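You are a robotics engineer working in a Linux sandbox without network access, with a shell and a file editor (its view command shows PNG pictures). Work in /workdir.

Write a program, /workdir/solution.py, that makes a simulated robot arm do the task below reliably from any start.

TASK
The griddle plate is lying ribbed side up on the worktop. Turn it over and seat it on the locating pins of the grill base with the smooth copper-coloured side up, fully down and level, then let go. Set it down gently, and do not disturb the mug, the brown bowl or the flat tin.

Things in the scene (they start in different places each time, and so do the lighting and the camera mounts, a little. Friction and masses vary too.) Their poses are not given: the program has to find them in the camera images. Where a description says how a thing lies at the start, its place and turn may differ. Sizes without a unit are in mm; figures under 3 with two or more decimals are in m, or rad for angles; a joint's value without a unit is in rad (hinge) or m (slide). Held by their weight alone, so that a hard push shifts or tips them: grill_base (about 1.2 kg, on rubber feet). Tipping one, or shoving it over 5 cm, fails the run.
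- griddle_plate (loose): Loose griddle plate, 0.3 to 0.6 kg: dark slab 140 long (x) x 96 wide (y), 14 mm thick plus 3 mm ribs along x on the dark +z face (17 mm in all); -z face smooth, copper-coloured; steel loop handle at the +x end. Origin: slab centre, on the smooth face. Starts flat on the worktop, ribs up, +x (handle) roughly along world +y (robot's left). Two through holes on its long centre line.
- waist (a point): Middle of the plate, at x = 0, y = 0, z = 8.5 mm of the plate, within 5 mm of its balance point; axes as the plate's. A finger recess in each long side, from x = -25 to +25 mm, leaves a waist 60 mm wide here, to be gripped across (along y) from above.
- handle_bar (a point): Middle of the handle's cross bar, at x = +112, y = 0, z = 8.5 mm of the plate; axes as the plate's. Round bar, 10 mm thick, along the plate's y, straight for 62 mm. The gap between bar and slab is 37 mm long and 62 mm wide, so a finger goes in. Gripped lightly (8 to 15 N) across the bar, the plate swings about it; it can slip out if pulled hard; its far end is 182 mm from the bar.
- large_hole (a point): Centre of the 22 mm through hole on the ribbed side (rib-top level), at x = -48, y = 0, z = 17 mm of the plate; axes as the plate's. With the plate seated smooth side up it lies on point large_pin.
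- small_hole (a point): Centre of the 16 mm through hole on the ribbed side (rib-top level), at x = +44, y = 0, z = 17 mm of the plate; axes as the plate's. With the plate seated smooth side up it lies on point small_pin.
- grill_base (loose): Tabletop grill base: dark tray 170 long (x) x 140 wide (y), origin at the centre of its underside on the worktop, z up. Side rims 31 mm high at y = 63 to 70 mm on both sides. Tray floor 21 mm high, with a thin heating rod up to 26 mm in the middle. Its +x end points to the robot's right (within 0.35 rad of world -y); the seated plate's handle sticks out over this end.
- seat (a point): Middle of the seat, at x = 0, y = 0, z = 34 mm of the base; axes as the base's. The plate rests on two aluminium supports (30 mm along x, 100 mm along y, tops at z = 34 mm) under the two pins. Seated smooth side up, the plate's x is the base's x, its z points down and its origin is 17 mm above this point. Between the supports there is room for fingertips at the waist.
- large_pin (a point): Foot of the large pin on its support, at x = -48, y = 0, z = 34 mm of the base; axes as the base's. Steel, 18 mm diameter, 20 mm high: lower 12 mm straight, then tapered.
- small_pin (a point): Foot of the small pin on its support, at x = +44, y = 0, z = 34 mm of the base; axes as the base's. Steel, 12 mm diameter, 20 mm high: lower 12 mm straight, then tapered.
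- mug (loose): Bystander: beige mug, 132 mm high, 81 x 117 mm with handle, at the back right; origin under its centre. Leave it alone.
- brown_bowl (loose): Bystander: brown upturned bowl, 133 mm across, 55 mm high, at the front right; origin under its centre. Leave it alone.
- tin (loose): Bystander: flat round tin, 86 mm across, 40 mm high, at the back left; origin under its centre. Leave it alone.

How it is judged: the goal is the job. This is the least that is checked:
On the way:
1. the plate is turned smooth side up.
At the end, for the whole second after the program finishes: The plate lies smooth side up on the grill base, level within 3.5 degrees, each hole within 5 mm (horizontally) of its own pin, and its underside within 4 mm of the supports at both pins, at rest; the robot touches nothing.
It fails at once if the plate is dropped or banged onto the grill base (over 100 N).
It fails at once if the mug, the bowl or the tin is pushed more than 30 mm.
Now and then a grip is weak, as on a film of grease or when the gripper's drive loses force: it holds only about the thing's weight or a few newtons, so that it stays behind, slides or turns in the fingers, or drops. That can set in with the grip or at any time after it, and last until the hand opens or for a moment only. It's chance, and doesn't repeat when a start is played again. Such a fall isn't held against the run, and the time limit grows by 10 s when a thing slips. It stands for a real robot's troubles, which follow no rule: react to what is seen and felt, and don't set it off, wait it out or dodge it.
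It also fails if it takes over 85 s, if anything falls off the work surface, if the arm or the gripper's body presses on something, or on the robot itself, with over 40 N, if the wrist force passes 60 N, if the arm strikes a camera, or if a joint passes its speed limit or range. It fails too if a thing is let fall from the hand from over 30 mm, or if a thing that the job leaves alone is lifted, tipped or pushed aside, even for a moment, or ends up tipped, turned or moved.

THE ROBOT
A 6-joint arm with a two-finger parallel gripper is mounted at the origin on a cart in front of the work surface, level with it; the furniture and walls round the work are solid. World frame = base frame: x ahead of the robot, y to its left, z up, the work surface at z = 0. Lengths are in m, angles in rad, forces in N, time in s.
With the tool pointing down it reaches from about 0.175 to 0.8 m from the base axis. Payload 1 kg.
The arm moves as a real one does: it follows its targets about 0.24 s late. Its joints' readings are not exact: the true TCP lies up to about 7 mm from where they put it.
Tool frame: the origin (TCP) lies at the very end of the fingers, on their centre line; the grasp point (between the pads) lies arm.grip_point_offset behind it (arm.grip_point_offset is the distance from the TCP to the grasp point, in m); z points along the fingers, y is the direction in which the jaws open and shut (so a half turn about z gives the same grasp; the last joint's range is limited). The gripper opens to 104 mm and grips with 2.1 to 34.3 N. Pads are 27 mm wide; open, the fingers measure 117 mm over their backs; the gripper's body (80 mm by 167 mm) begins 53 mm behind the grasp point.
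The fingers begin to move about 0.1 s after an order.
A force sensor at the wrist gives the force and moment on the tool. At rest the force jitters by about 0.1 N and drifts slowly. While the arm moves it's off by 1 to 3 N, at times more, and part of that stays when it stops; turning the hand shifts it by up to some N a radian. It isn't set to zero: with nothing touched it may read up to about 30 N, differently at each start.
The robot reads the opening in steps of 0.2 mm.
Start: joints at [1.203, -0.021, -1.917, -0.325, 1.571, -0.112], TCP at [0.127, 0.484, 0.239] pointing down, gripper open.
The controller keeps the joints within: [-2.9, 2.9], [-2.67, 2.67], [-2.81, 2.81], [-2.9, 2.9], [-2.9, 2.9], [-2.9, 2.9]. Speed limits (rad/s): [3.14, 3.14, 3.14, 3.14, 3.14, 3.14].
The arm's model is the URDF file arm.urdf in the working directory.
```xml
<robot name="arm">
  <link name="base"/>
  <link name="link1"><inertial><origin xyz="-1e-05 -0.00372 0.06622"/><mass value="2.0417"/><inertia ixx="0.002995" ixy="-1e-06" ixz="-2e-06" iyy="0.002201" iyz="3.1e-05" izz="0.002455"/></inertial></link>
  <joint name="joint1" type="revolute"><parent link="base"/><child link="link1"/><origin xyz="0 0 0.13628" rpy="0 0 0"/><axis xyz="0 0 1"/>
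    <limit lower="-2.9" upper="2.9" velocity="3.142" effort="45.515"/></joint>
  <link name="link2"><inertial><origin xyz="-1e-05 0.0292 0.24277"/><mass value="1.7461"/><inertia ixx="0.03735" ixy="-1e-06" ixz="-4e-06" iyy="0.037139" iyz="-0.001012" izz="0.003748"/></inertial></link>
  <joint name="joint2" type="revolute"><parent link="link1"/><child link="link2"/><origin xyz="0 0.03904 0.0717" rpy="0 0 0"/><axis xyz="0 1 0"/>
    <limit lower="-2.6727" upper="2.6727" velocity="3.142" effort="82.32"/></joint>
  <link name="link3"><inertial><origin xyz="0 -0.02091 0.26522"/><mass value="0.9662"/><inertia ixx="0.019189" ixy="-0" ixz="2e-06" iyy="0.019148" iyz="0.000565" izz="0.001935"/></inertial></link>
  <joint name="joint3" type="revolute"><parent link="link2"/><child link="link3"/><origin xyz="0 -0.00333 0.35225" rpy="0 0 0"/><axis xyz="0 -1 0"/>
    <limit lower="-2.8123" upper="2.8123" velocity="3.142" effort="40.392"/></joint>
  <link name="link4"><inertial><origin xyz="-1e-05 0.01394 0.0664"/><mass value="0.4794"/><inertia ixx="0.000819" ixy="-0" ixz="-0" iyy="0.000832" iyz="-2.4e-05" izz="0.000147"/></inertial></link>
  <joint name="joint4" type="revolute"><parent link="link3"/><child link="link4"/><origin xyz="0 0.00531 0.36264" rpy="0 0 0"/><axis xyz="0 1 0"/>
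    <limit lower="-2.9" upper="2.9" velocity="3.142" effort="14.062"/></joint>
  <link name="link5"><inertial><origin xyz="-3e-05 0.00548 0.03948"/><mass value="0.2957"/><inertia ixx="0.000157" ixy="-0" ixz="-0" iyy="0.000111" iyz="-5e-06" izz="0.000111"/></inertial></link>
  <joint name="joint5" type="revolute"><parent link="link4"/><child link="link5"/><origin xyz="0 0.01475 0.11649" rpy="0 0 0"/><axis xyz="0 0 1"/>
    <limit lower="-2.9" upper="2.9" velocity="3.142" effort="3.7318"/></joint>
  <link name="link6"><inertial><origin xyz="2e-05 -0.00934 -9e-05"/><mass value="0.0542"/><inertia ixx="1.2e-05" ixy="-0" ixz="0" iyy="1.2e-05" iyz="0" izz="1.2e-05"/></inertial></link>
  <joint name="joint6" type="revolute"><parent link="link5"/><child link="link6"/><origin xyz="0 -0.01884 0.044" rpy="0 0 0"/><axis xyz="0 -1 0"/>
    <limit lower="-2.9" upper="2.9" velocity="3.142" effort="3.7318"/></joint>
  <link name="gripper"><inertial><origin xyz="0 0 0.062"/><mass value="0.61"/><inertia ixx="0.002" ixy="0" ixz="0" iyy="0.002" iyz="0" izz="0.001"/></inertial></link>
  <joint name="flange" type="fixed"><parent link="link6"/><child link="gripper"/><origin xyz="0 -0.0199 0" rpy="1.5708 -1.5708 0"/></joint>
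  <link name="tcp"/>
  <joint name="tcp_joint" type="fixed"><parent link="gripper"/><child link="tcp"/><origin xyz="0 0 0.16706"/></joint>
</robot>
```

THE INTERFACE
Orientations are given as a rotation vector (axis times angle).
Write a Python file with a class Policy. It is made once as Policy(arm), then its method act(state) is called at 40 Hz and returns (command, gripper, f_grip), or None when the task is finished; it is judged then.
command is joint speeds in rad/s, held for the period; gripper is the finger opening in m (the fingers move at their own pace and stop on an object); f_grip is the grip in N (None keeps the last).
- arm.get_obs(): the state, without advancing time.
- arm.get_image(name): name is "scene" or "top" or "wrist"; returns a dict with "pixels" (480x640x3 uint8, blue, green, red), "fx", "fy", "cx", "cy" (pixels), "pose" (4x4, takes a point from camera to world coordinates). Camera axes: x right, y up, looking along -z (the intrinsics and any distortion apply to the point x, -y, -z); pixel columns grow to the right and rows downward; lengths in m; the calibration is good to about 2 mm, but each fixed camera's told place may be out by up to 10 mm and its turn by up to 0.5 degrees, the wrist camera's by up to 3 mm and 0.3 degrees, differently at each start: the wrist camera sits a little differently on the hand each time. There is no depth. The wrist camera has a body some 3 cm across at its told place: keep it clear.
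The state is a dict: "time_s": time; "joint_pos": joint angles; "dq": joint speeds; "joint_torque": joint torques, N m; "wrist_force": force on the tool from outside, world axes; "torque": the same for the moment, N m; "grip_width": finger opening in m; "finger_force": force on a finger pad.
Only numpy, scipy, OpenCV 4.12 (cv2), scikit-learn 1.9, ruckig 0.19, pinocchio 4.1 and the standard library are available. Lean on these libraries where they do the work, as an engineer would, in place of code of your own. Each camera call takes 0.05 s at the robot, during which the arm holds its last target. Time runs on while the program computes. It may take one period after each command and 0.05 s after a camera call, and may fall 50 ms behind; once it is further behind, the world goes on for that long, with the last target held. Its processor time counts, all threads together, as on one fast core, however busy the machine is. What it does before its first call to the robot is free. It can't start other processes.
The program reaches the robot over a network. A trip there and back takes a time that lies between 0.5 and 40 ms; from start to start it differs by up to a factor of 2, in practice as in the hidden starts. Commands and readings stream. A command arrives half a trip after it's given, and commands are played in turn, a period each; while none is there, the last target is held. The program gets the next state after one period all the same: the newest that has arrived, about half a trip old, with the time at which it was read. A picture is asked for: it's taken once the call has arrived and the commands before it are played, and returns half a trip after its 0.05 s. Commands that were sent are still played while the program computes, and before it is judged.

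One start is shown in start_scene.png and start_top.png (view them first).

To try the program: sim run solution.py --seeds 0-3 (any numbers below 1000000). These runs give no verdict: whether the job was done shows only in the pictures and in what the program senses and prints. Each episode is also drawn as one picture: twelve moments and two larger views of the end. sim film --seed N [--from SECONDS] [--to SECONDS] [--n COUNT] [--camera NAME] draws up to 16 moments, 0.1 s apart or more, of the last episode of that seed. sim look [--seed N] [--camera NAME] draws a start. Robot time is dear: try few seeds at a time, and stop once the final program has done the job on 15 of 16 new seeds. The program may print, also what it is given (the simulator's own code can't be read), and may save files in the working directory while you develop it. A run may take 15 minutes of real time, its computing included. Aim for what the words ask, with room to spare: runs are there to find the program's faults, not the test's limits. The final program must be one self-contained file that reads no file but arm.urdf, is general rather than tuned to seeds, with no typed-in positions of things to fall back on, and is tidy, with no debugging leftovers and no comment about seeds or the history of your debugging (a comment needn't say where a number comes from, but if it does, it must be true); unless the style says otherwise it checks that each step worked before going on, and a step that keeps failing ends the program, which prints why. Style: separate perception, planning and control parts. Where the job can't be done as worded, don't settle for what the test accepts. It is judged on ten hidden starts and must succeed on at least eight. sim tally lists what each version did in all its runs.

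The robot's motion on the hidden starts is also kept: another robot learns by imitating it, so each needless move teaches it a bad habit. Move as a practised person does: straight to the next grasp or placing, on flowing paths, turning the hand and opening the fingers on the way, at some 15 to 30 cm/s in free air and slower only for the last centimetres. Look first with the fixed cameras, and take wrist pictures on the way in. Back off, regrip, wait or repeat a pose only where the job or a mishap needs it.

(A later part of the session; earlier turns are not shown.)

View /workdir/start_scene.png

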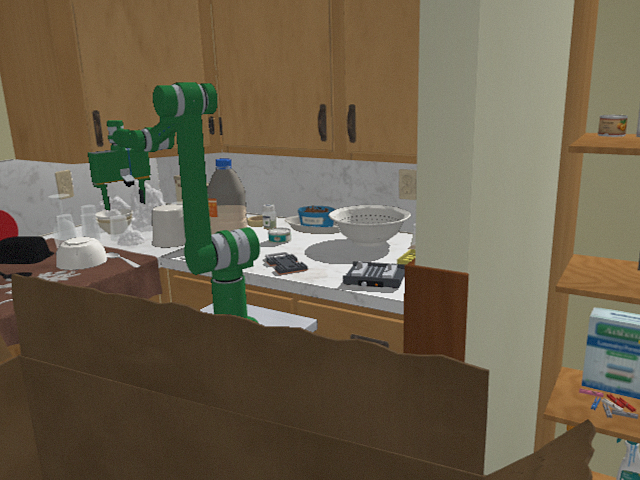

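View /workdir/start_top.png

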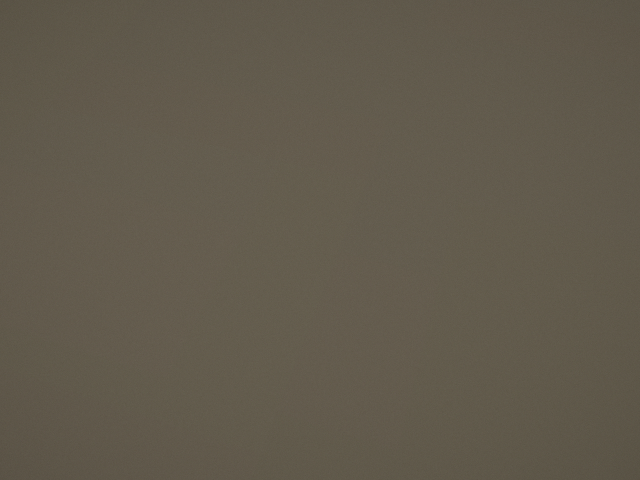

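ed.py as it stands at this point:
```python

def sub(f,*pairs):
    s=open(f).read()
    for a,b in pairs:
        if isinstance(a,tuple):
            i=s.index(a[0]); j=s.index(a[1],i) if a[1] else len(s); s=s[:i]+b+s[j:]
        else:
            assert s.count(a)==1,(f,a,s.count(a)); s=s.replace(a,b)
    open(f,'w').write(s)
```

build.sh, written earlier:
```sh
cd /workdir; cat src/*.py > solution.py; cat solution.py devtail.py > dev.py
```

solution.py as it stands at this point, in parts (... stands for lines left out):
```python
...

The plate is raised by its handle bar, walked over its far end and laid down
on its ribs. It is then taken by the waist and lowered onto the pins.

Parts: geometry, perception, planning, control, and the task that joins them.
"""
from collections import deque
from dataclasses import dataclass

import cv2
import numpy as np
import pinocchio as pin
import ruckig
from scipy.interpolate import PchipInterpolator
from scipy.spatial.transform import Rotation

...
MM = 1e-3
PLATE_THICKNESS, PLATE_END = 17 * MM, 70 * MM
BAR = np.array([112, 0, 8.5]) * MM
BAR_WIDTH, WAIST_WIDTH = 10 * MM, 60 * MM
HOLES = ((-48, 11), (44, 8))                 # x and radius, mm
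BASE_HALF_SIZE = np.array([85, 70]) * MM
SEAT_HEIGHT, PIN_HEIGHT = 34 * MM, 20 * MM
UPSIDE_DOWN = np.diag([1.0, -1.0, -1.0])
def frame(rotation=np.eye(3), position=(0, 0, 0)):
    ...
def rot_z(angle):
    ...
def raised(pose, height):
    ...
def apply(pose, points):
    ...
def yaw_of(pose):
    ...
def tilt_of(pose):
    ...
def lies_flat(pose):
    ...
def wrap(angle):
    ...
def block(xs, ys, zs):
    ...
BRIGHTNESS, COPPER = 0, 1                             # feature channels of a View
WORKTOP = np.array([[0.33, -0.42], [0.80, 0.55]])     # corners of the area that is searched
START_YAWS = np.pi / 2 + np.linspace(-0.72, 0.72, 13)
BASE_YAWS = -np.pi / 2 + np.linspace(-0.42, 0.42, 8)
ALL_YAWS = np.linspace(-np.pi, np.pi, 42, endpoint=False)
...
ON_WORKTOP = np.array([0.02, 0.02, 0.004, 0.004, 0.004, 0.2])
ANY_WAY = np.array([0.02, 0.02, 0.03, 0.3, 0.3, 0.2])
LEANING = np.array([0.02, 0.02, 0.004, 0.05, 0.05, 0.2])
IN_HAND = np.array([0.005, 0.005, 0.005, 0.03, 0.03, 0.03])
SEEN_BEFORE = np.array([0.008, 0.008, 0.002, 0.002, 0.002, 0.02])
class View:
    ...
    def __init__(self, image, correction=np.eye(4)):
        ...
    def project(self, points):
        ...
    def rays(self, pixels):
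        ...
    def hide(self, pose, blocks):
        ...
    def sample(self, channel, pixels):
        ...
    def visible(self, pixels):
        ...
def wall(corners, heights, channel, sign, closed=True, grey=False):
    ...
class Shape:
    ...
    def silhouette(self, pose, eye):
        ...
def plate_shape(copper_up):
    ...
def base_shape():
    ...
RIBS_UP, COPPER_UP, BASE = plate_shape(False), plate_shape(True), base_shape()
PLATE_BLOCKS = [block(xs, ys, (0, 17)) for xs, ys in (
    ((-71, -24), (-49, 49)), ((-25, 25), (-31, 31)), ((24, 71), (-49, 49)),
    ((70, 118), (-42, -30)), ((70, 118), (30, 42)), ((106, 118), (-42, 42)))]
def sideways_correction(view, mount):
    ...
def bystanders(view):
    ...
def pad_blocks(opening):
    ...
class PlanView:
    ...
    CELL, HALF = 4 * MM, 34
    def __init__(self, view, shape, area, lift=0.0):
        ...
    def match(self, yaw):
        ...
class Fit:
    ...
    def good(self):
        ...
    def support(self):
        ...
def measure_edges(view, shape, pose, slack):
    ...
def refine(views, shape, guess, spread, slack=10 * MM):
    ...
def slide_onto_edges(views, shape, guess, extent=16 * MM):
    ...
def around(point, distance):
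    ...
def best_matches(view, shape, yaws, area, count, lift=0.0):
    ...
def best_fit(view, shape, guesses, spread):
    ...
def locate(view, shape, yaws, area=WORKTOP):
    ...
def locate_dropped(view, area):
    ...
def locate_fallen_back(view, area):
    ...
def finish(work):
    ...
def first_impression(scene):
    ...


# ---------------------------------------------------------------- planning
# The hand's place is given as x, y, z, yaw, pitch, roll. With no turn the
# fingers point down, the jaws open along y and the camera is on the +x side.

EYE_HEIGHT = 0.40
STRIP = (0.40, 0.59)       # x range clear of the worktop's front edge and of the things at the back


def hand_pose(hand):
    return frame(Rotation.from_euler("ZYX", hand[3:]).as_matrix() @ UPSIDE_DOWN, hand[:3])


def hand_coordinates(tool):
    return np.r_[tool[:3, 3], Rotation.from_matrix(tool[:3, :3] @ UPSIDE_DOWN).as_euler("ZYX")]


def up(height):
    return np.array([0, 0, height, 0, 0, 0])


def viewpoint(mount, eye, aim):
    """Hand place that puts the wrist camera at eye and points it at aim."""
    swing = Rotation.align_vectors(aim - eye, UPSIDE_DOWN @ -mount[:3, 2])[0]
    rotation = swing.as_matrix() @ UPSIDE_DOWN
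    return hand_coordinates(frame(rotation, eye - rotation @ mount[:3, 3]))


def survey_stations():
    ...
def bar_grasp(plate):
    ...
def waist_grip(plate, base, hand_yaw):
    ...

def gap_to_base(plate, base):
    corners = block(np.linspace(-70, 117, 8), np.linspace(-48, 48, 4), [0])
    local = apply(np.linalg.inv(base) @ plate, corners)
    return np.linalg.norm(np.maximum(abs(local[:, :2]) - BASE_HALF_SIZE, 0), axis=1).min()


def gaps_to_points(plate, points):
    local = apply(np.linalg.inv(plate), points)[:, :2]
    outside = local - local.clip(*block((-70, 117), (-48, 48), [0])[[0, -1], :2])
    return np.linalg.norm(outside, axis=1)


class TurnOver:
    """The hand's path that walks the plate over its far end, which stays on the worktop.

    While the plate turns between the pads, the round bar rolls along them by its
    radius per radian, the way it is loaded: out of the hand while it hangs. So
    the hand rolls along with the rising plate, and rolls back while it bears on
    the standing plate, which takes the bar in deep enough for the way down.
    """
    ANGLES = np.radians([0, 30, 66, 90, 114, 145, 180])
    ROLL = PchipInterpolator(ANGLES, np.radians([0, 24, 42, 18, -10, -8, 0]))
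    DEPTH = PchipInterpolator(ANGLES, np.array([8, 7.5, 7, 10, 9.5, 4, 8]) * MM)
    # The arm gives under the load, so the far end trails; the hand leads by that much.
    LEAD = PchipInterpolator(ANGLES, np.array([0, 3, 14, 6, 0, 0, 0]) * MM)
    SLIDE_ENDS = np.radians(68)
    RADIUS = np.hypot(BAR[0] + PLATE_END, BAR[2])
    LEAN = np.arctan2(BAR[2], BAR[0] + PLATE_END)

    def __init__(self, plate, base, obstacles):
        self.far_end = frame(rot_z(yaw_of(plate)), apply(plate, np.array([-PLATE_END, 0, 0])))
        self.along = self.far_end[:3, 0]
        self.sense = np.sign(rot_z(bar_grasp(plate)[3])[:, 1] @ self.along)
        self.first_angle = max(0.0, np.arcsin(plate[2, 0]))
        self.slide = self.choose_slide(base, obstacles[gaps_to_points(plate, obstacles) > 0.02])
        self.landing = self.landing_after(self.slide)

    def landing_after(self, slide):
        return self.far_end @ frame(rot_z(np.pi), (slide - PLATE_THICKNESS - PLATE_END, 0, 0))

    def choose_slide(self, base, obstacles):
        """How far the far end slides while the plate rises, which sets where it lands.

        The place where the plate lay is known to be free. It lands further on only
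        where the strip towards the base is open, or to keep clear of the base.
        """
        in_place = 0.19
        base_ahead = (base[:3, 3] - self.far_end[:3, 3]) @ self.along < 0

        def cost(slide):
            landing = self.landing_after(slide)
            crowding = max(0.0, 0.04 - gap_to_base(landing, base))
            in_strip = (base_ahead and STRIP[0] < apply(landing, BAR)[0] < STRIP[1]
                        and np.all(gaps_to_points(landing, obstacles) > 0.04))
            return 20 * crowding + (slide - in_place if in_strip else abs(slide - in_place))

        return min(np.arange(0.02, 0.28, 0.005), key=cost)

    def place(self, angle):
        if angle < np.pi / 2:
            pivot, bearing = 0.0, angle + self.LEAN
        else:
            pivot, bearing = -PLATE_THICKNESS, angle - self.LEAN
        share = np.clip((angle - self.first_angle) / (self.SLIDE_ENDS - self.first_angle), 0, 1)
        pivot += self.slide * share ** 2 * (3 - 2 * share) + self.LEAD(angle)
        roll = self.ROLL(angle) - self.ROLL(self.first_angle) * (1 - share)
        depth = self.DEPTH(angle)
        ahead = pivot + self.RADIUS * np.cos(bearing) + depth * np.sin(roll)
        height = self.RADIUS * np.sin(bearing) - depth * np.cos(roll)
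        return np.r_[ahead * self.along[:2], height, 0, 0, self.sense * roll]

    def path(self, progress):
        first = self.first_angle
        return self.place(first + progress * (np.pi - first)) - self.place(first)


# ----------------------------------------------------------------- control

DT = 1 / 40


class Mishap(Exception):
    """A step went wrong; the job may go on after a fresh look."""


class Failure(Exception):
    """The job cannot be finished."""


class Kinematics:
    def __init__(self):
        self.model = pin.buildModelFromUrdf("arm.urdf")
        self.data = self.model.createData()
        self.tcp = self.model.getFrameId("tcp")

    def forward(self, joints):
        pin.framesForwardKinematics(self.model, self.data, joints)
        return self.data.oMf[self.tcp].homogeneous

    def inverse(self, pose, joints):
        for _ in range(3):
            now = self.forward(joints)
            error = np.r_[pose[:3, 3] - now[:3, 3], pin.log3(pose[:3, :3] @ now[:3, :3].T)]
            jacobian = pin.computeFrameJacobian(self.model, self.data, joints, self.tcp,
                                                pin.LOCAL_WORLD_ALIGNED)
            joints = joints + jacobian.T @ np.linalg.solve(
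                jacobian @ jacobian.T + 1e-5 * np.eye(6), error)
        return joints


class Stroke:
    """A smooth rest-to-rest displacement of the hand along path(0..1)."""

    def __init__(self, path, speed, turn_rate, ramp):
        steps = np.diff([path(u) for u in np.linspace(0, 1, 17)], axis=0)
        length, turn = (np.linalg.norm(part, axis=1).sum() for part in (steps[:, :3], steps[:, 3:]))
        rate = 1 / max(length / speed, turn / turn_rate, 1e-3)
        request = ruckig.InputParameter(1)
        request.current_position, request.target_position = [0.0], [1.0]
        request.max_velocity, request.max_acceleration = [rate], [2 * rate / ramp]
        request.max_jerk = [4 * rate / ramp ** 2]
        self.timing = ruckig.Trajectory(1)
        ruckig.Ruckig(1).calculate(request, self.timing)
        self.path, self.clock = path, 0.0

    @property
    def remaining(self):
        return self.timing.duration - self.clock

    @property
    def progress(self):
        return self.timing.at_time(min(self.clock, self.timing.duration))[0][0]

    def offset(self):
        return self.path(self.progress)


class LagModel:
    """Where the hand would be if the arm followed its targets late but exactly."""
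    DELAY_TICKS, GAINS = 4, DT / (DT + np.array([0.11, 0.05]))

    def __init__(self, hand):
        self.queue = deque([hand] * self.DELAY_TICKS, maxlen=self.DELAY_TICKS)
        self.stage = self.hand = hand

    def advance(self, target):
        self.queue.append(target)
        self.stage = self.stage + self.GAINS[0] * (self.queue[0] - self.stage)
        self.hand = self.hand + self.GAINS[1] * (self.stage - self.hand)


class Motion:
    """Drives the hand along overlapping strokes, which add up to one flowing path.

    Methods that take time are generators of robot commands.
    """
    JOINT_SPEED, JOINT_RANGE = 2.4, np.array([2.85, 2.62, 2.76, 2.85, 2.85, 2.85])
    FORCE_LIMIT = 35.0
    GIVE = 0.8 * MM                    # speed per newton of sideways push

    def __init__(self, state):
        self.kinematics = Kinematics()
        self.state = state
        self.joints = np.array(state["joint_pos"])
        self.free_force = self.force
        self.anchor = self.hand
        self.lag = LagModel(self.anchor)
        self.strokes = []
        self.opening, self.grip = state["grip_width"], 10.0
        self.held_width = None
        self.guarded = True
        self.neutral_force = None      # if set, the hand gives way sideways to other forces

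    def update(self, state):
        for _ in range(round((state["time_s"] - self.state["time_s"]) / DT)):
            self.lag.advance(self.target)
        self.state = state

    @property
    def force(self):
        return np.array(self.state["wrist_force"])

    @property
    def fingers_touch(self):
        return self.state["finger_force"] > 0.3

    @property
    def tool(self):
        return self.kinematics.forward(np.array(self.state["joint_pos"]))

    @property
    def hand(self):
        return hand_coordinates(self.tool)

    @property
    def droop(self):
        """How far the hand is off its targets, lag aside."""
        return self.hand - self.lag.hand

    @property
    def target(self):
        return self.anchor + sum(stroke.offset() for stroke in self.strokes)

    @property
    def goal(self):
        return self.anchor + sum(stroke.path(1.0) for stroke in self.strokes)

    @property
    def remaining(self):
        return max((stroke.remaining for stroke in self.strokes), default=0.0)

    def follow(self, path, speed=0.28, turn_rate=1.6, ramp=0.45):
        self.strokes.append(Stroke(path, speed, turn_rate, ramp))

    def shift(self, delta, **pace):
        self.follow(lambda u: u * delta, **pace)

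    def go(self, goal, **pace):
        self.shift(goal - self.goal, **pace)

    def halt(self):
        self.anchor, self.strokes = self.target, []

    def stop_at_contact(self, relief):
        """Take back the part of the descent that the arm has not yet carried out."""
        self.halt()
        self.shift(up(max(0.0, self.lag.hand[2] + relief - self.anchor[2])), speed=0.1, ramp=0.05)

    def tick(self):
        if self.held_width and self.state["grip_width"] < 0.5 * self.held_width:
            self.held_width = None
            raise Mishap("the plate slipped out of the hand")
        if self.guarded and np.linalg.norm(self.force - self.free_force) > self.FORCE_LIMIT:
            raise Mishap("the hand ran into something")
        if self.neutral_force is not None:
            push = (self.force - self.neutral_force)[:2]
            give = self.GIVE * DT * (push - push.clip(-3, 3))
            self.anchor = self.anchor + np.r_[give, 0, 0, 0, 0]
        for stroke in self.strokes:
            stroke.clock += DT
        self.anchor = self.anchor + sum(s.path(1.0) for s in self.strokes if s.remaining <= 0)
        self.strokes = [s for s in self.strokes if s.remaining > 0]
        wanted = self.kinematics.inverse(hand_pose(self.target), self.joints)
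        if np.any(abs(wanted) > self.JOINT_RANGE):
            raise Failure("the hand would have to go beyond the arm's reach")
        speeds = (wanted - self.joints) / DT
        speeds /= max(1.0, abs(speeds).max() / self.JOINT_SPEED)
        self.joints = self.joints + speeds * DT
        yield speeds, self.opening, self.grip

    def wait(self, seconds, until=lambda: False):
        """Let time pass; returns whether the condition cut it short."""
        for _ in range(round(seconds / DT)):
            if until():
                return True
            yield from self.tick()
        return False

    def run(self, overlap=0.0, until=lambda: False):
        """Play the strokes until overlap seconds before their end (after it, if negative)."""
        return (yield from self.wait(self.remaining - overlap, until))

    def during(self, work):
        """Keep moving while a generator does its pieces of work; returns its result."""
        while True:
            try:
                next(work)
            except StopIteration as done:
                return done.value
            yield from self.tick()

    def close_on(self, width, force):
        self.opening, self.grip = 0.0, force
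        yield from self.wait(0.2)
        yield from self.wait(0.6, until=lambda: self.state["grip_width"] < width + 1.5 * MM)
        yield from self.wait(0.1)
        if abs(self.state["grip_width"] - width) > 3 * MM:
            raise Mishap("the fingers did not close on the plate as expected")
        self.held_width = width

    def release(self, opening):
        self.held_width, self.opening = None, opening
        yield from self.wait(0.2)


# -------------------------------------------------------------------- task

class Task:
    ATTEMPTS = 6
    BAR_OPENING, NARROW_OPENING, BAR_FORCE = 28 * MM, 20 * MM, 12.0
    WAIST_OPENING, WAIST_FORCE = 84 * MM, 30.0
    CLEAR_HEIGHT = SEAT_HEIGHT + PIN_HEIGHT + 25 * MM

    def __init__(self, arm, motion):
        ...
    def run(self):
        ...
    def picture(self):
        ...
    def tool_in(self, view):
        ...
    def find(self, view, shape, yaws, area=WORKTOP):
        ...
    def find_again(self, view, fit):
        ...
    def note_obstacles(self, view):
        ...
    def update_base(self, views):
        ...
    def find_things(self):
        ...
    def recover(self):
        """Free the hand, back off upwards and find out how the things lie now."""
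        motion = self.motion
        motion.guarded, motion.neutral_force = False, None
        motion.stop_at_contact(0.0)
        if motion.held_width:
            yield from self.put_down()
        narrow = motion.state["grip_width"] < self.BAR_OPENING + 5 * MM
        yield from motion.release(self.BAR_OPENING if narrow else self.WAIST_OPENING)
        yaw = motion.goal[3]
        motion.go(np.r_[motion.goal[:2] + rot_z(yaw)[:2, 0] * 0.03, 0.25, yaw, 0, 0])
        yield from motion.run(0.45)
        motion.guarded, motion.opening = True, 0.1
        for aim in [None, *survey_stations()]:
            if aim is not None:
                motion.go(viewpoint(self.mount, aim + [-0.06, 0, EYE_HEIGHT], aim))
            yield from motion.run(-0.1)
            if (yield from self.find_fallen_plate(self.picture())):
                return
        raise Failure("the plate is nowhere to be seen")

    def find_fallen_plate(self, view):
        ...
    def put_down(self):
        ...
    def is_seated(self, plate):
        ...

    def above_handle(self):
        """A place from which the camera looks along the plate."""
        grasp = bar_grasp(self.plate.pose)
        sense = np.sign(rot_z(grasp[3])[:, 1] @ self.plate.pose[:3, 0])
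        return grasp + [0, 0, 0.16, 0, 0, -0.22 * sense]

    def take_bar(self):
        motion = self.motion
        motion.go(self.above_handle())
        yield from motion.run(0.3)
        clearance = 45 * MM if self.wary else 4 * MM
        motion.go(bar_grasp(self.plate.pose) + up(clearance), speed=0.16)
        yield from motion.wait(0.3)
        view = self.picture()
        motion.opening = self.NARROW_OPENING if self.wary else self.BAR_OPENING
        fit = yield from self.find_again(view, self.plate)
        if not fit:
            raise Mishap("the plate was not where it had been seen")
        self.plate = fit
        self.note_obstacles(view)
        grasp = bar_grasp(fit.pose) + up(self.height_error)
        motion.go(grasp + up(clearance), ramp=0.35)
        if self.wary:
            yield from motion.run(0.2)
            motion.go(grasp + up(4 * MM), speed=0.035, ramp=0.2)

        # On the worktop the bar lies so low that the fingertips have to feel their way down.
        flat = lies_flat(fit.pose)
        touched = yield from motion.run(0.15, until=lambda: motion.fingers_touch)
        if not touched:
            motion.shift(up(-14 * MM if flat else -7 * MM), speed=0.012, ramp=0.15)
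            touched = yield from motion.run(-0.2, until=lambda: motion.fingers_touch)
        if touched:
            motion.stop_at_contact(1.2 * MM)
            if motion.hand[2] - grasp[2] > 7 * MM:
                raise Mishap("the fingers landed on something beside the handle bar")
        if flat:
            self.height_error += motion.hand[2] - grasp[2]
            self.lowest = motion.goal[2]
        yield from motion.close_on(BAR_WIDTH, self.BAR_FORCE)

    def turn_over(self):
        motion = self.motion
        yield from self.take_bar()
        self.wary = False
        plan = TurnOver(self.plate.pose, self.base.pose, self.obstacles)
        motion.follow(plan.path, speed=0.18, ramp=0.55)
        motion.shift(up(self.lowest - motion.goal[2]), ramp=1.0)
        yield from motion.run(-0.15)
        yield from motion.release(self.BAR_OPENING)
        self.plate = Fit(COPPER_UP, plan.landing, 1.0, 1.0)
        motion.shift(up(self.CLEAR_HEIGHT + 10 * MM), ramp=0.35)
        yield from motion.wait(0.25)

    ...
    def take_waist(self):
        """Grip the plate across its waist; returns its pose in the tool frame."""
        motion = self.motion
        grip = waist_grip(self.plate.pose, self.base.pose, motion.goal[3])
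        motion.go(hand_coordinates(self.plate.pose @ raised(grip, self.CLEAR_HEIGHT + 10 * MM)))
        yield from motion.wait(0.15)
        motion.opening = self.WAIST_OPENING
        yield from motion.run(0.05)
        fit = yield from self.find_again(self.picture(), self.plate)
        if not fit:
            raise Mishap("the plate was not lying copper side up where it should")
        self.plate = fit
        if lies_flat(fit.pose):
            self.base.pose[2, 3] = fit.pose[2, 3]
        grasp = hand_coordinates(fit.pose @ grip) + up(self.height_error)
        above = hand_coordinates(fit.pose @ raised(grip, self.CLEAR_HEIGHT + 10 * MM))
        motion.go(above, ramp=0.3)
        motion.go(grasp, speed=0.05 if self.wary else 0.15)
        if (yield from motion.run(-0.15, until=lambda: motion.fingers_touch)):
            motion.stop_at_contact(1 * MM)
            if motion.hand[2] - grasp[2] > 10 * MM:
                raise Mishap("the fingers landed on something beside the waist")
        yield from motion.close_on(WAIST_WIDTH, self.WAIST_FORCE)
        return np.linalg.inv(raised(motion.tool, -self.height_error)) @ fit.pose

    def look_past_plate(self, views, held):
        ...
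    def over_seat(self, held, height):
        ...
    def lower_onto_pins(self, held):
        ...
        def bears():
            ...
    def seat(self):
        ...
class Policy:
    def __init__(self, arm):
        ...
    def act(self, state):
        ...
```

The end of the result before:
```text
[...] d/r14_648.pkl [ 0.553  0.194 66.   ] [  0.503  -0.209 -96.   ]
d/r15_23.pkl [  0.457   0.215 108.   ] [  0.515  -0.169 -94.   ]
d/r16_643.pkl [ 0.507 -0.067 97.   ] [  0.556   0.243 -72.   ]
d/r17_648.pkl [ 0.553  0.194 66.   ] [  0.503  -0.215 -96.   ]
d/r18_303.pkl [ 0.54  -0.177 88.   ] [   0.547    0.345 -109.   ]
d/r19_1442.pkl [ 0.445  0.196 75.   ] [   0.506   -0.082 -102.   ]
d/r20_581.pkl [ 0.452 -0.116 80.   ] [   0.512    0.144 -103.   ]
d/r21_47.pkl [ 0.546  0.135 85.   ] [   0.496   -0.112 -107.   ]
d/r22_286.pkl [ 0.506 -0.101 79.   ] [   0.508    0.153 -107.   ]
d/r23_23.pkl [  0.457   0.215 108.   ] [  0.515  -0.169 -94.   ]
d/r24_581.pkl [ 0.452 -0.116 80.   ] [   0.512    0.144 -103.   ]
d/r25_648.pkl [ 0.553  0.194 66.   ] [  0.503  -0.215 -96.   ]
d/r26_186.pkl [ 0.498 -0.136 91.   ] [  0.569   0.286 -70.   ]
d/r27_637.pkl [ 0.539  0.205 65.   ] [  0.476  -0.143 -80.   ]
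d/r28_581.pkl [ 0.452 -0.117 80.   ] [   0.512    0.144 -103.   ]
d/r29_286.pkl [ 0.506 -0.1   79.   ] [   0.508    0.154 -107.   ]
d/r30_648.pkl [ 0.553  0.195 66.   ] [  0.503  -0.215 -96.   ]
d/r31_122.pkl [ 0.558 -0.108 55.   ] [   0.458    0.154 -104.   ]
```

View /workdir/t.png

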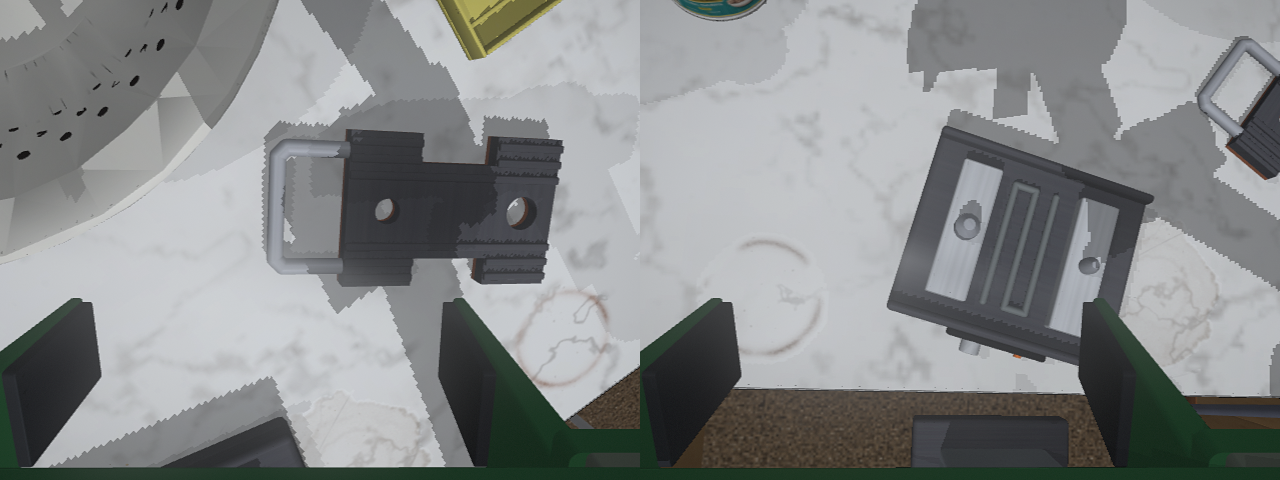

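```bash
cd /workdir && python3 - <<'E'
import pickle,numpy as np,glob
from solution import *
np.set_printoptions(precision=3,suppress=True,linewidth=200)
I,L,F=pickle.load(open('d/r31_122.pkl','rb'))
from scipy.optimize import least_squares
sc=View(I[0]); w=View(I[3])
rim=np.array([(0,262),(60,243),(120,208),(180,158),(210,128),(245,70),(275,0)],float)
for h in (.09,.1,.11,.12):
  r=w.rays(rim);p=w.eye+r*(h-w.eye[2])/r[:,2:]
  s=least_squares(lambda c:np.linalg.norm(p[:,:2]-c[:2],axis=1)-c[2],[.8,0,.1]);print(h,s.x,s.cost, p[[0,3,6],:2].ravel())
# cabinet edge from all scene pictures; colander too
for t in (4.28,4.3,4.33,5.92,5.95,5.97):
  l=min(L,key=lambda l:abs(l[1]['time_s']-t)); T=hand_pose(l[3]); print(t,l[3], l[1]['wrist_force']-L[0][1]['wrist_force'])
  print(apply(T,block((-40,40),(-83,83),(-65,-167))).T)
  print('cam',apply(T,np.array([.073,.017,-.147])))
E
cat > g.py <<'E'
class Policy:
    def __init__(s,arm): print(arm.grip_point_offset)
    def act(s,st): return None
E
grep -rn "grip_point_offset" *.py *.txt src 2>/dev/null | head
```

View /workdir/pics/part_1_106.png

```text
0.09 [0.837 0.036 0.158] 5.559407235459987e-07 [ 0.687  0.086  0.682  0.004  0.712 -0.062]
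0.1 [0.83  0.033 0.151] 5.073290313184292e-07 [ 0.687  0.081  0.682  0.003  0.711 -0.06 ]
0.11 [0.824 0.031 0.144] 4.6094098248692643e-07 [ 0.687  0.077  0.683  0.003  0.71  -0.058]
0.12 [0.818 0.029 0.137] 4.16776577051549e-07 [ 0.688  0.072  0.684  0.002  0.71  -0.056]
4.28 [ 0.626 -0.017  0.027 -0.622 -0.008 -0.032] [ 1.186 -2.794  0.365]
[[ 0.643  0.644  0.546  0.547  0.708  0.709  0.611  0.612]
 [ 0.075  0.078 -0.06  -0.056  0.029  0.032 -0.106 -0.103]
 [ 0.089  0.191  0.094  0.196  0.089  0.191  0.095  0.197]]
cam [ 0.677 -0.069  0.175]
4.3 [ 0.626 -0.017  0.024 -0.622 -0.007 -0.028] [-1.485 -2.485  1.077]
[[ 0.642  0.643  0.546  0.547  0.707  0.708  0.611  0.612]
 [ 0.075  0.078 -0.06  -0.057  0.028  0.031 -0.106 -0.104]
 [ 0.086  0.188  0.091  0.192  0.087  0.188  0.091  0.193]]
cam [ 0.677 -0.07   0.172]
4.33 [ 0.627 -0.017  0.022 -0.619 -0.009 -0.018] [-3.284 -2.162  9.057]
[[ 0.642  0.643  0.546  0.546  0.708  0.708  0.611  0.612]
 [ 0.075  0.077 -0.06  -0.058  0.029  0.031 -0.106 -0.104]
 [ 0.085  0.187  0.088  0.19   0.085  0.187  0.088  0.19 ]]
cam [ 0.677 -0.07   0.169]
5.92 [ 0.642 -0.027  0.169 -0.618 -0.004 -0.002] [ 2.643 -2.464 -1.111]
[[ 0.657  0.657  0.561  0.561  0.723  0.722  0.626  0.626]
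 [ 0.064  0.064 -0.072 -0.071  0.017  0.018 -0.118 -0.117]
 [ 0.234  0.336  0.234  0.336  0.234  0.336  0.235  0.337]]
cam [ 0.691 -0.083  0.317]
5.95 [ 0.643 -0.028  0.176 -0.618 -0.004 -0.003] [ 1.909 -2.875 -1.459]
[[ 0.658  0.658  0.562  0.562  0.723  0.723  0.627  0.627]
 [ 0.063  0.064 -0.072 -0.072  0.017  0.017 -0.118 -0.118]
 [ 0.241  0.343  0.241  0.343  0.241  0.343  0.242  0.344]]
cam [ 0.692 -0.083  0.324]
5.97 [ 0.64  -0.03   0.179 -0.61   0.002 -0.022] [ -2.233  -4.177 -15.862]
[[ 0.656  0.657  0.56   0.562  0.721  0.723  0.626  0.628]
 [ 0.062  0.063 -0.074 -0.073  0.016  0.018 -0.12  -0.119]
 [ 0.242  0.344  0.246  0.348  0.242  0.344  0.245  0.347]]
cam [ 0.692 -0.084  0.326]
g.py:2:    def __init__(s,arm): print(arm.grip_point_offset)
```

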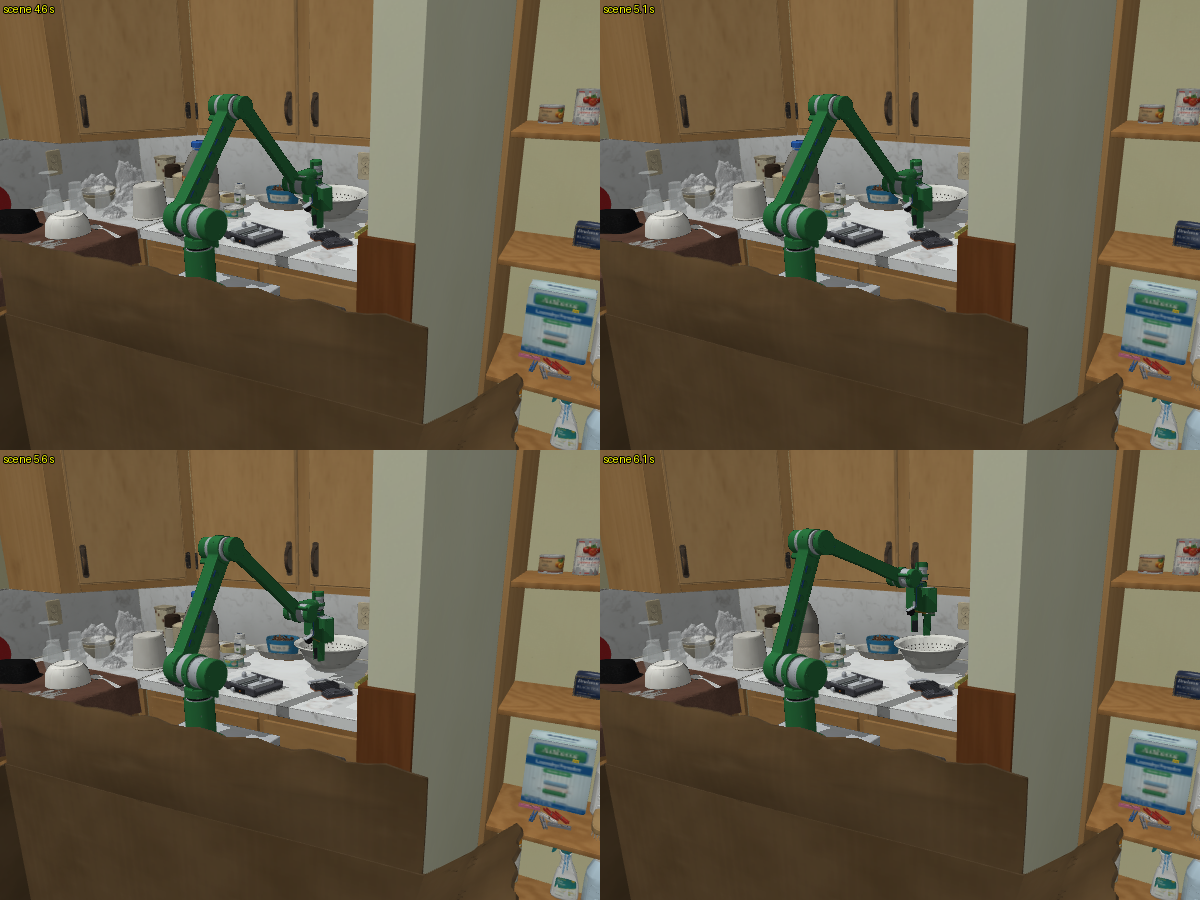

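```bash
cd /workdir && rm g.py; python3 - <<'E'
import pickle,numpy as np,glob
from solution import *
H=np.vstack([block((-40,40),(-84,84),(-65,-167)), block((58,88),(2,32),(-132,-162))])
for f in sorted(glob.glob('d/r*.pkl'),key=lambda f:int(f[3:].split('_')[0]))[3:]:
  try: I,L,F=pickle.load(open(f,'rb'))
  except Exception as e: continue
  P=np.array([apply(hand_pose(l[3]),H) for l in L]); hi=P[...,0][P[...,2]>.33].max(); lo=P[...,0][P[...,2]<.12].max()
  Fo=np.array([np.linalg.norm(l[1]['wrist_force']-L[0][1]['wrist_force']) for l in L]); 
  d={}
  for l,x in zip(L,Fo): d[l[0]]=max(d.get(l[0],0),x)
  print(f,'hi %.3f lo %.3f'%(hi,lo),' '.join('%s %.0f'%(k[:9],v) for k,v in d.items() if v>9))
E
cat summ.py
```

```text
d/r8_637.pkl hi 0.682 lo 0.663 close_on 13 turn_over 18 release 21 seat 11
d/r9_581.pkl hi 0.553 lo 0.602 close_on 26 turn_over 17 release 25 seat 11
d/r10_47.pkl hi 0.644 lo 0.637 close_on 16 turn_over 15 release 15 seat 9
d/r11_286.pkl hi 0.607 lo 0.604 close_on 12 turn_over 14
d/r12_1442.pkl hi 0.546 lo 0.597 close_on 12 turn_over 21 release 13 seat 9
d/r13_344.pkl hi 0.564 lo 0.600 close_on 16 turn_over 14 release 10 seat 10
d/r14_648.pkl hi 0.707 lo 0.678 close_on 12 turn_over 20 release 11 seat 10
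d/r15_23.pkl hi 0.557 lo 0.603 close_on 12 turn_over 16 release 12 seat 10
d/r16_643.pkl hi 0.607 lo 0.648 close_on 15 turn_over 10 release 13 seat 10
d/r17_648.pkl hi 0.709 lo 0.678 turn_over 11 release 11 seat 11
d/r18_303.pkl hi 0.642 lo 0.640 close_on 11 turn_over 11 release 11 seat 10
d/r19_1442.pkl hi 0.546 lo 0.597 close_on 13 turn_over 13 release 13 seat 9
d/r20_581.pkl hi 0.593 lo 0.528 close_on 17
d/r21_47.pkl hi 0.644 lo 0.634 close_on 10 release 15
d/r22_286.pkl hi 0.626 lo 0.604 close_on 14 turn_over 14 release 19 seat 17
d/r23_23.pkl hi 0.581 lo 0.603 close_on 12 turn_over 15 release 12
d/r24_581.pkl hi 0.611 lo 0.602 close_on 17 release 55 recover 41
d/r25_648.pkl hi 0.714 lo 0.688 turn_over 11 release 36 recover 36 seat 10
d/r26_186.pkl hi 0.642 lo 0.665 close_on 17 turn_over 12
d/r27_637.pkl hi 0.682 lo 0.664 release 16 seat 10 update_ba 9
d/r28_581.pkl hi 0.590 lo 0.602 close_on 16 turn_over 12 release 19
d/r29_286.pkl hi 0.645 lo 0.609 close_on 13 release 13
d/r30_648.pkl hi 0.714 lo 0.682 turn_over 11 release 15 recover 13 seat 10
d/r31_122.pkl hi 0.724 lo 0.713 take_bar 35 release 41 recover 38  35
from show import *
for fn in sys.argv[1:]:
    I,L,F=pickle.load(open(fn,'rb')); t=np.array([l[1]['time_s'] for l in L]); Fo=np.array([l[1]['wrist_force'] for l in L]); tg=np.array([l[0] for l in L]); ff=np.array([l[1]['finger_force'] for l in L]); w=np.array([l[1]['grip_width'] for l in L])*1e3
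    s=fn+' '
    for nm in('close_on','turn_over','lower_onto_pins','release'):
        ix=np.where(tg==nm)[0]
        if nm=='close_on': ix=ix[ix<ix[0]+30]
        if nm=='release' and len(ix): ix=ix[ix>ix[-1]-12]
        if len(ix):
            ref=ix[0]-8 if nm in('close_on',) else ix[0]-30 if nm in('turn_over','release') else ix[0]
            d=Fo[ix]-Fo[ref]; s+='%s z%.0f xy%.0f | '%(nm[:5],d[:,2].max(),np.linalg.norm(d[:,:2],axis=1).max())
    ix=np.where((tg=='turn_over')&(w<12))[0][:-4]
    if len(ix): s+='wmin %.1f ffmin %.1f '%(w[ix].min(),ff[ix].min())
    B=[f for f in F if f[1]=='base']; C=[f for f in F if f[1]=='copper']
    if C and len(B)>1:
        e=np.linalg.inv(B[-1][2])@C[-1][2]; s+='final err %s yaw %.1f tilt %.1f; base moved %s m %.2f'%(e[:3,3]*1e3-[0,0,34],np.degrees(yaw_of(e)),np.degrees(tilt_of(e)),(B[-1][2]-B[min(1,len(B)-1)][2])[:2,3]*1e3,B[-1][4])
    print(s)
```

```bash
cd /workdir && cp -r src src_v17 && python3 - <<'E'
from ed import sub
sub('src/a_head.py',("from dataclasses import dataclass\n","from dataclasses import dataclass\nfrom itertools import product\n"))
sub('src/c_plan.py',
(("STRIP = (0.40","\n\n\ndef hand_pose"),
"""# The work space ends short of the worktop's front edge and of the furniture at
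# the back, which leaves a gap only between the crockery and the wall cupboards.
FRONT, BACK, OPEN_HEIGHTS = 0.40, 0.67, (0.12, 0.30)
HAND_CORNERS = np.vstack([block((-40, 40), (-84, 84), (-65, -167)),      # gripper body
                          block((58, 88), (2, 32), (-132, -162))])       # camera"""),
("def viewpoint(",'''def overreach(hand):
    """How far the hand sticks out at the back of the work space; negative if it does not."""
    x, _, z = apply(hand_pose(hand), HAND_CORNERS).T
    return x[(z < OPEN_HEIGHTS[0]) | (z > OPEN_HEIGHTS[1])].max(initial=0.0) - BACK


def kept_in_front(hand):
    return hand - [max(0.0, overreach(hand)), 0, 0, 0, 0, 0]


def viewpoint('''),
("def gaps_to_points(",'''def crowding(plate, base):
    return max(0.0, 0.04 - gap_to_base(plate, base))


def pulled_forward(plate, base):
    """The nearest place for the plate at which the hand has room to take the bar."""
    def moved(pull, turn):
        return frame(position=(-pull, 0, 0)) @ plate @ frame(rot_z(turn))

    def cost(move):
        pose = moved(*move)
        lack_of_room = crowding(pose, base) + max(0.0, overreach(bar_grasp(pose)) + 15 * MM)
        return 20 * lack_of_room + np.hypot(move[0], BAR[0] * move[1])

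    return moved(*min(product(np.linspace(0, 0.07, 8), np.linspace(-0.4, 0.4, 9)), key=cost))


def gaps_to_points('''),
("""        self.sense = np.sign(rot_z(bar_grasp(plate)[3])[:, 1] @ self.along)
""","""        self.grasp = bar_grasp(plate)
        self.sense = np.sign(rot_z(self.grasp[3])[:, 1] @ self.along)
"""),
("""        where the strip towards the base is open, or to keep clear of the base.
""","""        where the way towards the base is open, or to keep clear of base and furniture.
"""),
(("        def cost(slide):","        if angle < np.pi / 2:"),
'''        # The hand's overreach at points along the path is linear in the slide.
        least, most = 0.02, 0.28
        at_least, at_most = (np.array([overreach(self.grasp + self.path(progress, slide))
                                       for progress in np.linspace(0, 1, 19)])
                             for slide in (least, most))

        def cost(slide):
            landing = self.landing_after(slide)
            beyond = np.max(at_least + (at_most - at_least) * (slide - least) / (most - least))
            way_open = (base_ahead and apply(landing, BAR)[0] > FRONT
                        and np.all(gaps_to_points(landing, obstacles) > 0.04))
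            detour = slide - in_place if way_open else abs(slide - in_place)
            return 20 * crowding(landing, base) + 20 * max(0.0, beyond) + detour

        return min(np.arange(least, most, 5 * MM), key=cost)

    def place(self, angle, slide):
'''),
("pivot += self.slide *","pivot += slide *"),
(("    def path(self, progress):",None),'''    def path(self, progress, slide):
        first = self.first_angle
        return self.place(first + progress * (np.pi - first), slide) - self.place(first, slide)


'''))
sub('src/d_ctrl.py',("FORCE_LIMIT = 35.0","FORCE_LIMIT = 28.0"))
sub('src/e_task.py',
("    CLEAR_HEIGHT = SEAT_HEIGHT + PIN_HEIGHT + 25 * MM\n","    CLEAR_HEIGHT = SEAT_HEIGHT + PIN_HEIGHT + 25 * MM      # of the carried plate\n    HOVER_HEIGHT = CLEAR_HEIGHT + 10 * MM                  # of the empty fingers\n"),
("""        motion.go(np.r_[motion.goal[:2] + rot_z(yaw)[:2, 0] * 0.03, 0.25, yaw, 0, 0])
""","""        lookout = np.r_[motion.goal[:2] + rot_z(yaw)[:2, 0] * 0.03, 0.25, yaw, 0, 0]
        motion.go(kept_in_front(lookout))
"""),
("return grasp + [0, 0, 0.16, 0, 0, -0.22 * sense]","return kept_in_front(grasp + [0, 0, 0.16, 0, 0, -0.22 * sense])"),
(("    def take_bar(self):","        if self.wary:\n            yield from motion.run(0.2)"),
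'''    def approach_bar(self):
        """Start down towards the handle bar and measure the plate on the way."""
        motion = self.motion
        motion.go(self.above_handle())
        yield from motion.run(0.3)
        motion.go(bar_grasp(self.plate.pose) + up(self.HOVER_HEIGHT), speed=0.16)
        yield from motion.wait(0.3)
        view = self.picture()
        fit = yield from self.find_again(view, self.plate)
        if not fit:
            raise Mishap("the plate was not where it had been seen")
        self.plate = fit
        self.note_obstacles(view)

    def pull_forward(self):
        """Move the plate out from the furniture, so that there is room to turn it over."""
        motion = self.motion
        yield from self.take_waist()
        old, new = self.plate.pose, pulled_forward(self.plate.pose, self.base.pose)
        move = np.r_[(new - old)[:3, 3], wrap(yaw_of(new) - yaw_of(old)), 0, 0]
        motion.follow(lambda u: u * move + up(8 * MM * np.sin(np.pi * u)), speed=0.08)
        yield from motion.run(-0.2)
        yield from motion.release(self.WAIST_OPENING)
        self.plate.pose = new
        motion.shift(up(self.HOVER_HEIGHT), ramp=0.35)
        yield from motion.wait(0.3)

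    def take_bar(self):
        motion, plate = self.motion, self.plate.pose
        motion.opening = self.NARROW_OPENING if self.wary else self.BAR_OPENING
        grasp = bar_grasp(plate) + up(self.height_error)
        motion.go(grasp + up(self.HOVER_HEIGHT), ramp=0.35)
        motion.go(grasp + up(45 * MM if self.wary else 4 * MM), speed=0.16)
'''),
("        flat = lies_flat(fit.pose)\n        touched","        flat = lies_flat(plate)\n        touched"),
("""        yield from self.take_bar()
""","""        yield from self.approach_bar()
        if lies_flat(self.plate.pose) and overreach(bar_grasp(self.plate.pose)) > 0:
            yield from self.pull_forward()
            yield from self.approach_bar()
        yield from self.take_bar()
"""),
("motion.follow(plan.path, speed","motion.follow(lambda u: plan.path(u, plan.slide), speed"),
("motion.shift(up(self.CLEAR_HEIGHT + 10 * MM), ramp=0.35)","motion.shift(up(self.HOVER_HEIGHT), ramp=0.35)"),
("self.plate.pose @ raised(grip, self.CLEAR_HEIGHT + 10 * MM)","self.plate.pose @ raised(grip, self.HOVER_HEIGHT)"),
("fit.pose @ raised(grip, self.CLEAR_HEIGHT + 10 * MM)","fit.pose @ raised(grip, self.HOVER_HEIGHT)"),
("the plate was not lying copper side up where it should","the plate was not lying as expected"))
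E
sh build.sh; awk 'length>100' solution.py
cat > plan_test.py <<'E'
from solution import *
import time
rng=np.random.default_rng(0); R=[]
for n in range(1500):
    while True:
        left=rng.random()<.5
        P=frame(rot_z(np.pi/2+rng.uniform(-.62,.62)),(rng.uniform(.44,.57),rng.uniform(.1,.33) if left else rng.uniform(-.27,-.02),-.003))
        B=frame(rot_z(-np.pi/2+rng.uniform(-.35,.35)),(rng.uniform(.45,.575),rng.uniform(-.25,-.03) if left else rng.uniform(.12,.36),-.003))
        if gap_to_base(P,B)>.03 and np.linalg.norm((P-B)[:2,3])>.245: break
    P0=P; t=time.time(); pull=overreach(bar_grasp(P))>0
    if pull: P=pulled_forward(P,B)
    t1=time.time(); T=TurnOver(P,B,np.empty((0,3))); t2=time.time()
    ov=max(overreach(T.grasp+T.path(u,T.slide)) for u in np.linspace(0,1,91))
    g=waist_grip(T.landing,B,T.grasp[3])
    R.append((left,*P0[:2,3],np.degrees(yaw_of(P0)),pull,P0[0,3]-P[0,3],np.degrees(yaw_of(P)-yaw_of(P0)),gap_to_base(P,B),T.slide,ov,gap_to_base(T.landing,B),overreach(hand_coordinates(T.landing@g)),apply(T.landing,BAR)[0],t1-t,t2-t1))
R=np.array(R); np.set_printoptions(precision=3,suppress=True,linewidth=200)
print('left x y yaw pull dx dyaw gap slide over gapland waistover barx t t'); print(R.min(0),R.max(0),R.mean(0),sep='\n')
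print(R[R[:,4]>0][:12]); print('over',(R[:,9]>.005).mean()); print(R[np.argsort(-R[:,9])[:10]]); print('right'); r=R[R[:,0]==0]; print((abs(r[:,8]-.19)>.012).mean()); print(r[np.argsort(r[:,8])[:8]]); print(R[np.argsort(R[:,10])[:6]])
E
python3 plan_test.py
```

```text
left x y yaw pull dx dyaw gap slide over gapland waistover barx t t
[ 0.     0.44  -0.27  54.49   0.     0.    -5.73   0.03   0.02  -0.151  0.04  -0.159  0.4    0.     0.006]
[  1.      0.57    0.329 125.506   1.      0.06   22.918   0.403   0.235   0.      0.412  -0.004   0.606   0.022   0.027]
[ 0.479  0.504  0.025 90.939  0.039  0.     0.317  0.197  0.137 -0.057  0.148 -0.076  0.505  0.001  0.011]
[[ 0.     0.552 -0.025 55.521  1.     0.02  11.459  0.174  0.19  -0.024  0.185 -0.032  0.501  0.01   0.01 ]
 [ 0.     0.539 -0.142 55.613  1.     0.    11.459  0.261  0.19  -0.018  0.272 -0.026  0.508  0.011  0.01 ]
 [ 0.     0.532 -0.128 57.334  1.     0.01   5.73   0.227  0.19  -0.023  0.238 -0.04   0.487  0.008  0.008]
 [ 0.     0.533 -0.17  55.51   1.     0.01   5.73   0.303  0.19  -0.017  0.315 -0.038  0.485  0.02   0.008]
 [ 1.     0.558  0.193 63.388  1.     0.    11.459  0.216  0.02  -0.022  0.052 -0.056  0.493  0.007  0.008]
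 [ 1.     0.546  0.179 62.937  1.     0.     5.73   0.107  0.13  -0.015  0.042 -0.041  0.496  0.007  0.007]
 [ 0.     0.553 -0.144 64.898  1.     0.01   5.73   0.263  0.19  -0.019  0.276 -0.023  0.517  0.007  0.006]
 [ 0.     0.566 -0.196 68.781  1.     0.01   5.73   0.323  0.19  -0.009  0.335 -0.013  0.535  0.007  0.006]
 [ 0.     0.568 -0.233 55.05   1.     0.03  11.459  0.315  0.19  -0.018  0.329 -0.026  0.506  0.007  0.007]
 [ 0.     0.567 -0.242 59.971  1.     0.02  11.459  0.249  0.19  -0.016  0.262 -0.02   0.522  0.007  0.006]
 [ 1.     0.569  0.226 63.904  1.     0.02   5.73   0.206  0.035 -0.015  0.04  -0.071  0.467  0.007  0.008]
 [ 0.     0.569 -0.073 66.145  1.     0.    22.918  0.04   0.19  -0.011  0.054 -0.016  0.568  0.009  0.008]]
over 0.0
[[  0.      0.57   -0.243  76.207   0.      0.      0.      0.227   0.18    0.      0.25   -0.004   0.548   0.      0.006]
 [  1.      0.567   0.216 102.729   0.      0.      0.      0.265   0.125   0.      0.187  -0.005   0.599   0.      0.013]
 [  1.      0.568   0.295 105.564   0.      0.      0.      0.309   0.14    0.      0.248  -0.005   0.603   0.      0.011]
 [  1.      0.57    0.185 111.346   0.      0.      0.      0.199   0.18    0.      0.178  -0.016   0.602   0.      0.016]
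 [  1.      0.564   0.112 107.71    0.      0.      0.      0.11    0.13    0.      0.051  -0.006   0.606   0.      0.01 ]
 [  1.      0.542   0.203 119.022   0.      0.      0.      0.135   0.16    0.      0.1    -0.037   0.594   0.      0.007]
 [  1.      0.539   0.265 119.055   0.      0.      0.      0.162   0.155   0.      0.125  -0.037   0.594   0.      0.012]
 [  1.      0.57    0.198  95.536   0.      0.      0.      0.221   0.07    0.      0.09   -0.005   0.589   0.      0.012]
 [  1.      0.567   0.291  96.647   0.      0.      0.      0.349   0.065   0.      0.21   -0.005   0.59    0.      0.01 ]
 [  1.      0.512   0.12  117.912   0.      0.      0.      0.152   0.09    0.      0.052  -0.034   0.595   0.      0.008]]
right
0.015364916773367477
[[  0.      0.569  -0.069  71.637   0.      0.      0.      0.078   0.17   -0.      0.109  -0.005   0.538   0.      0.014]
 [  0.      0.57   -0.243  76.207   0.      0.      0.      0.227   0.18    0.      0.25   -0.004   0.548   0.      0.006]
 [  0.      0.497  -0.148  85.534   0.      0.      0.      0.136   0.19   -0.079   0.149  -0.083   0.491   0.      0.01 ]
 [  0.      0.458  -0.093 121.774   0.      0.      0.      0.122   0.19   -0.092   0.13   -0.137   0.5     0.      0.01 ]
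 [  0.      0.527  -0.216 105.593   0.      0.      0.      0.359   0.19   -0.055   0.373  -0.06    0.548   0.      0.012]
 [  0.      0.476  -0.033 104.794   0.      0.      0.      0.111   0.19   -0.105   0.124  -0.111   0.497   0.      0.009]
 [  0.      0.529  -0.224  98.839   0.      0.      0.      0.202   0.19   -0.052   0.216  -0.057   0.541   0.      0.011]
 [  0.      0.456  -0.052  62.      0.      0.      0.      0.093   0.19   -0.086   0.107  -0.105   0.419   0.      0.01 ]]
[[  1.      0.499   0.186  80.34    0.      0.      0.      0.088   0.155  -0.078   0.04   -0.082   0.48    0.      0.01 ]
 [  1.      0.519   0.196  78.192   0.      0.      0.      0.202   0.025  -0.072   0.04   -0.088   0.469   0.      0.012]
 [  1.      0.47    0.23  109.535   0.      0.      0.      0.101   0.14   -0.091   0.04   -0.102   0.513   0.      0.009]
 [  1.      0.521   0.285  86.573   0.      0.      0.      0.177   0.065  -0.064   0.04   -0.068   0.509   0.      0.012]
 [  1.      0.474   0.12   70.313   0.      0.      0.      0.101   0.14   -0.092   0.04   -0.109   0.43    0.      0.012]
 [  1.      0.515   0.144  55.748   0.      0.      0.      0.107   0.11   -0.011   0.04   -0.089   0.426   0.      0.01 ]]
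```

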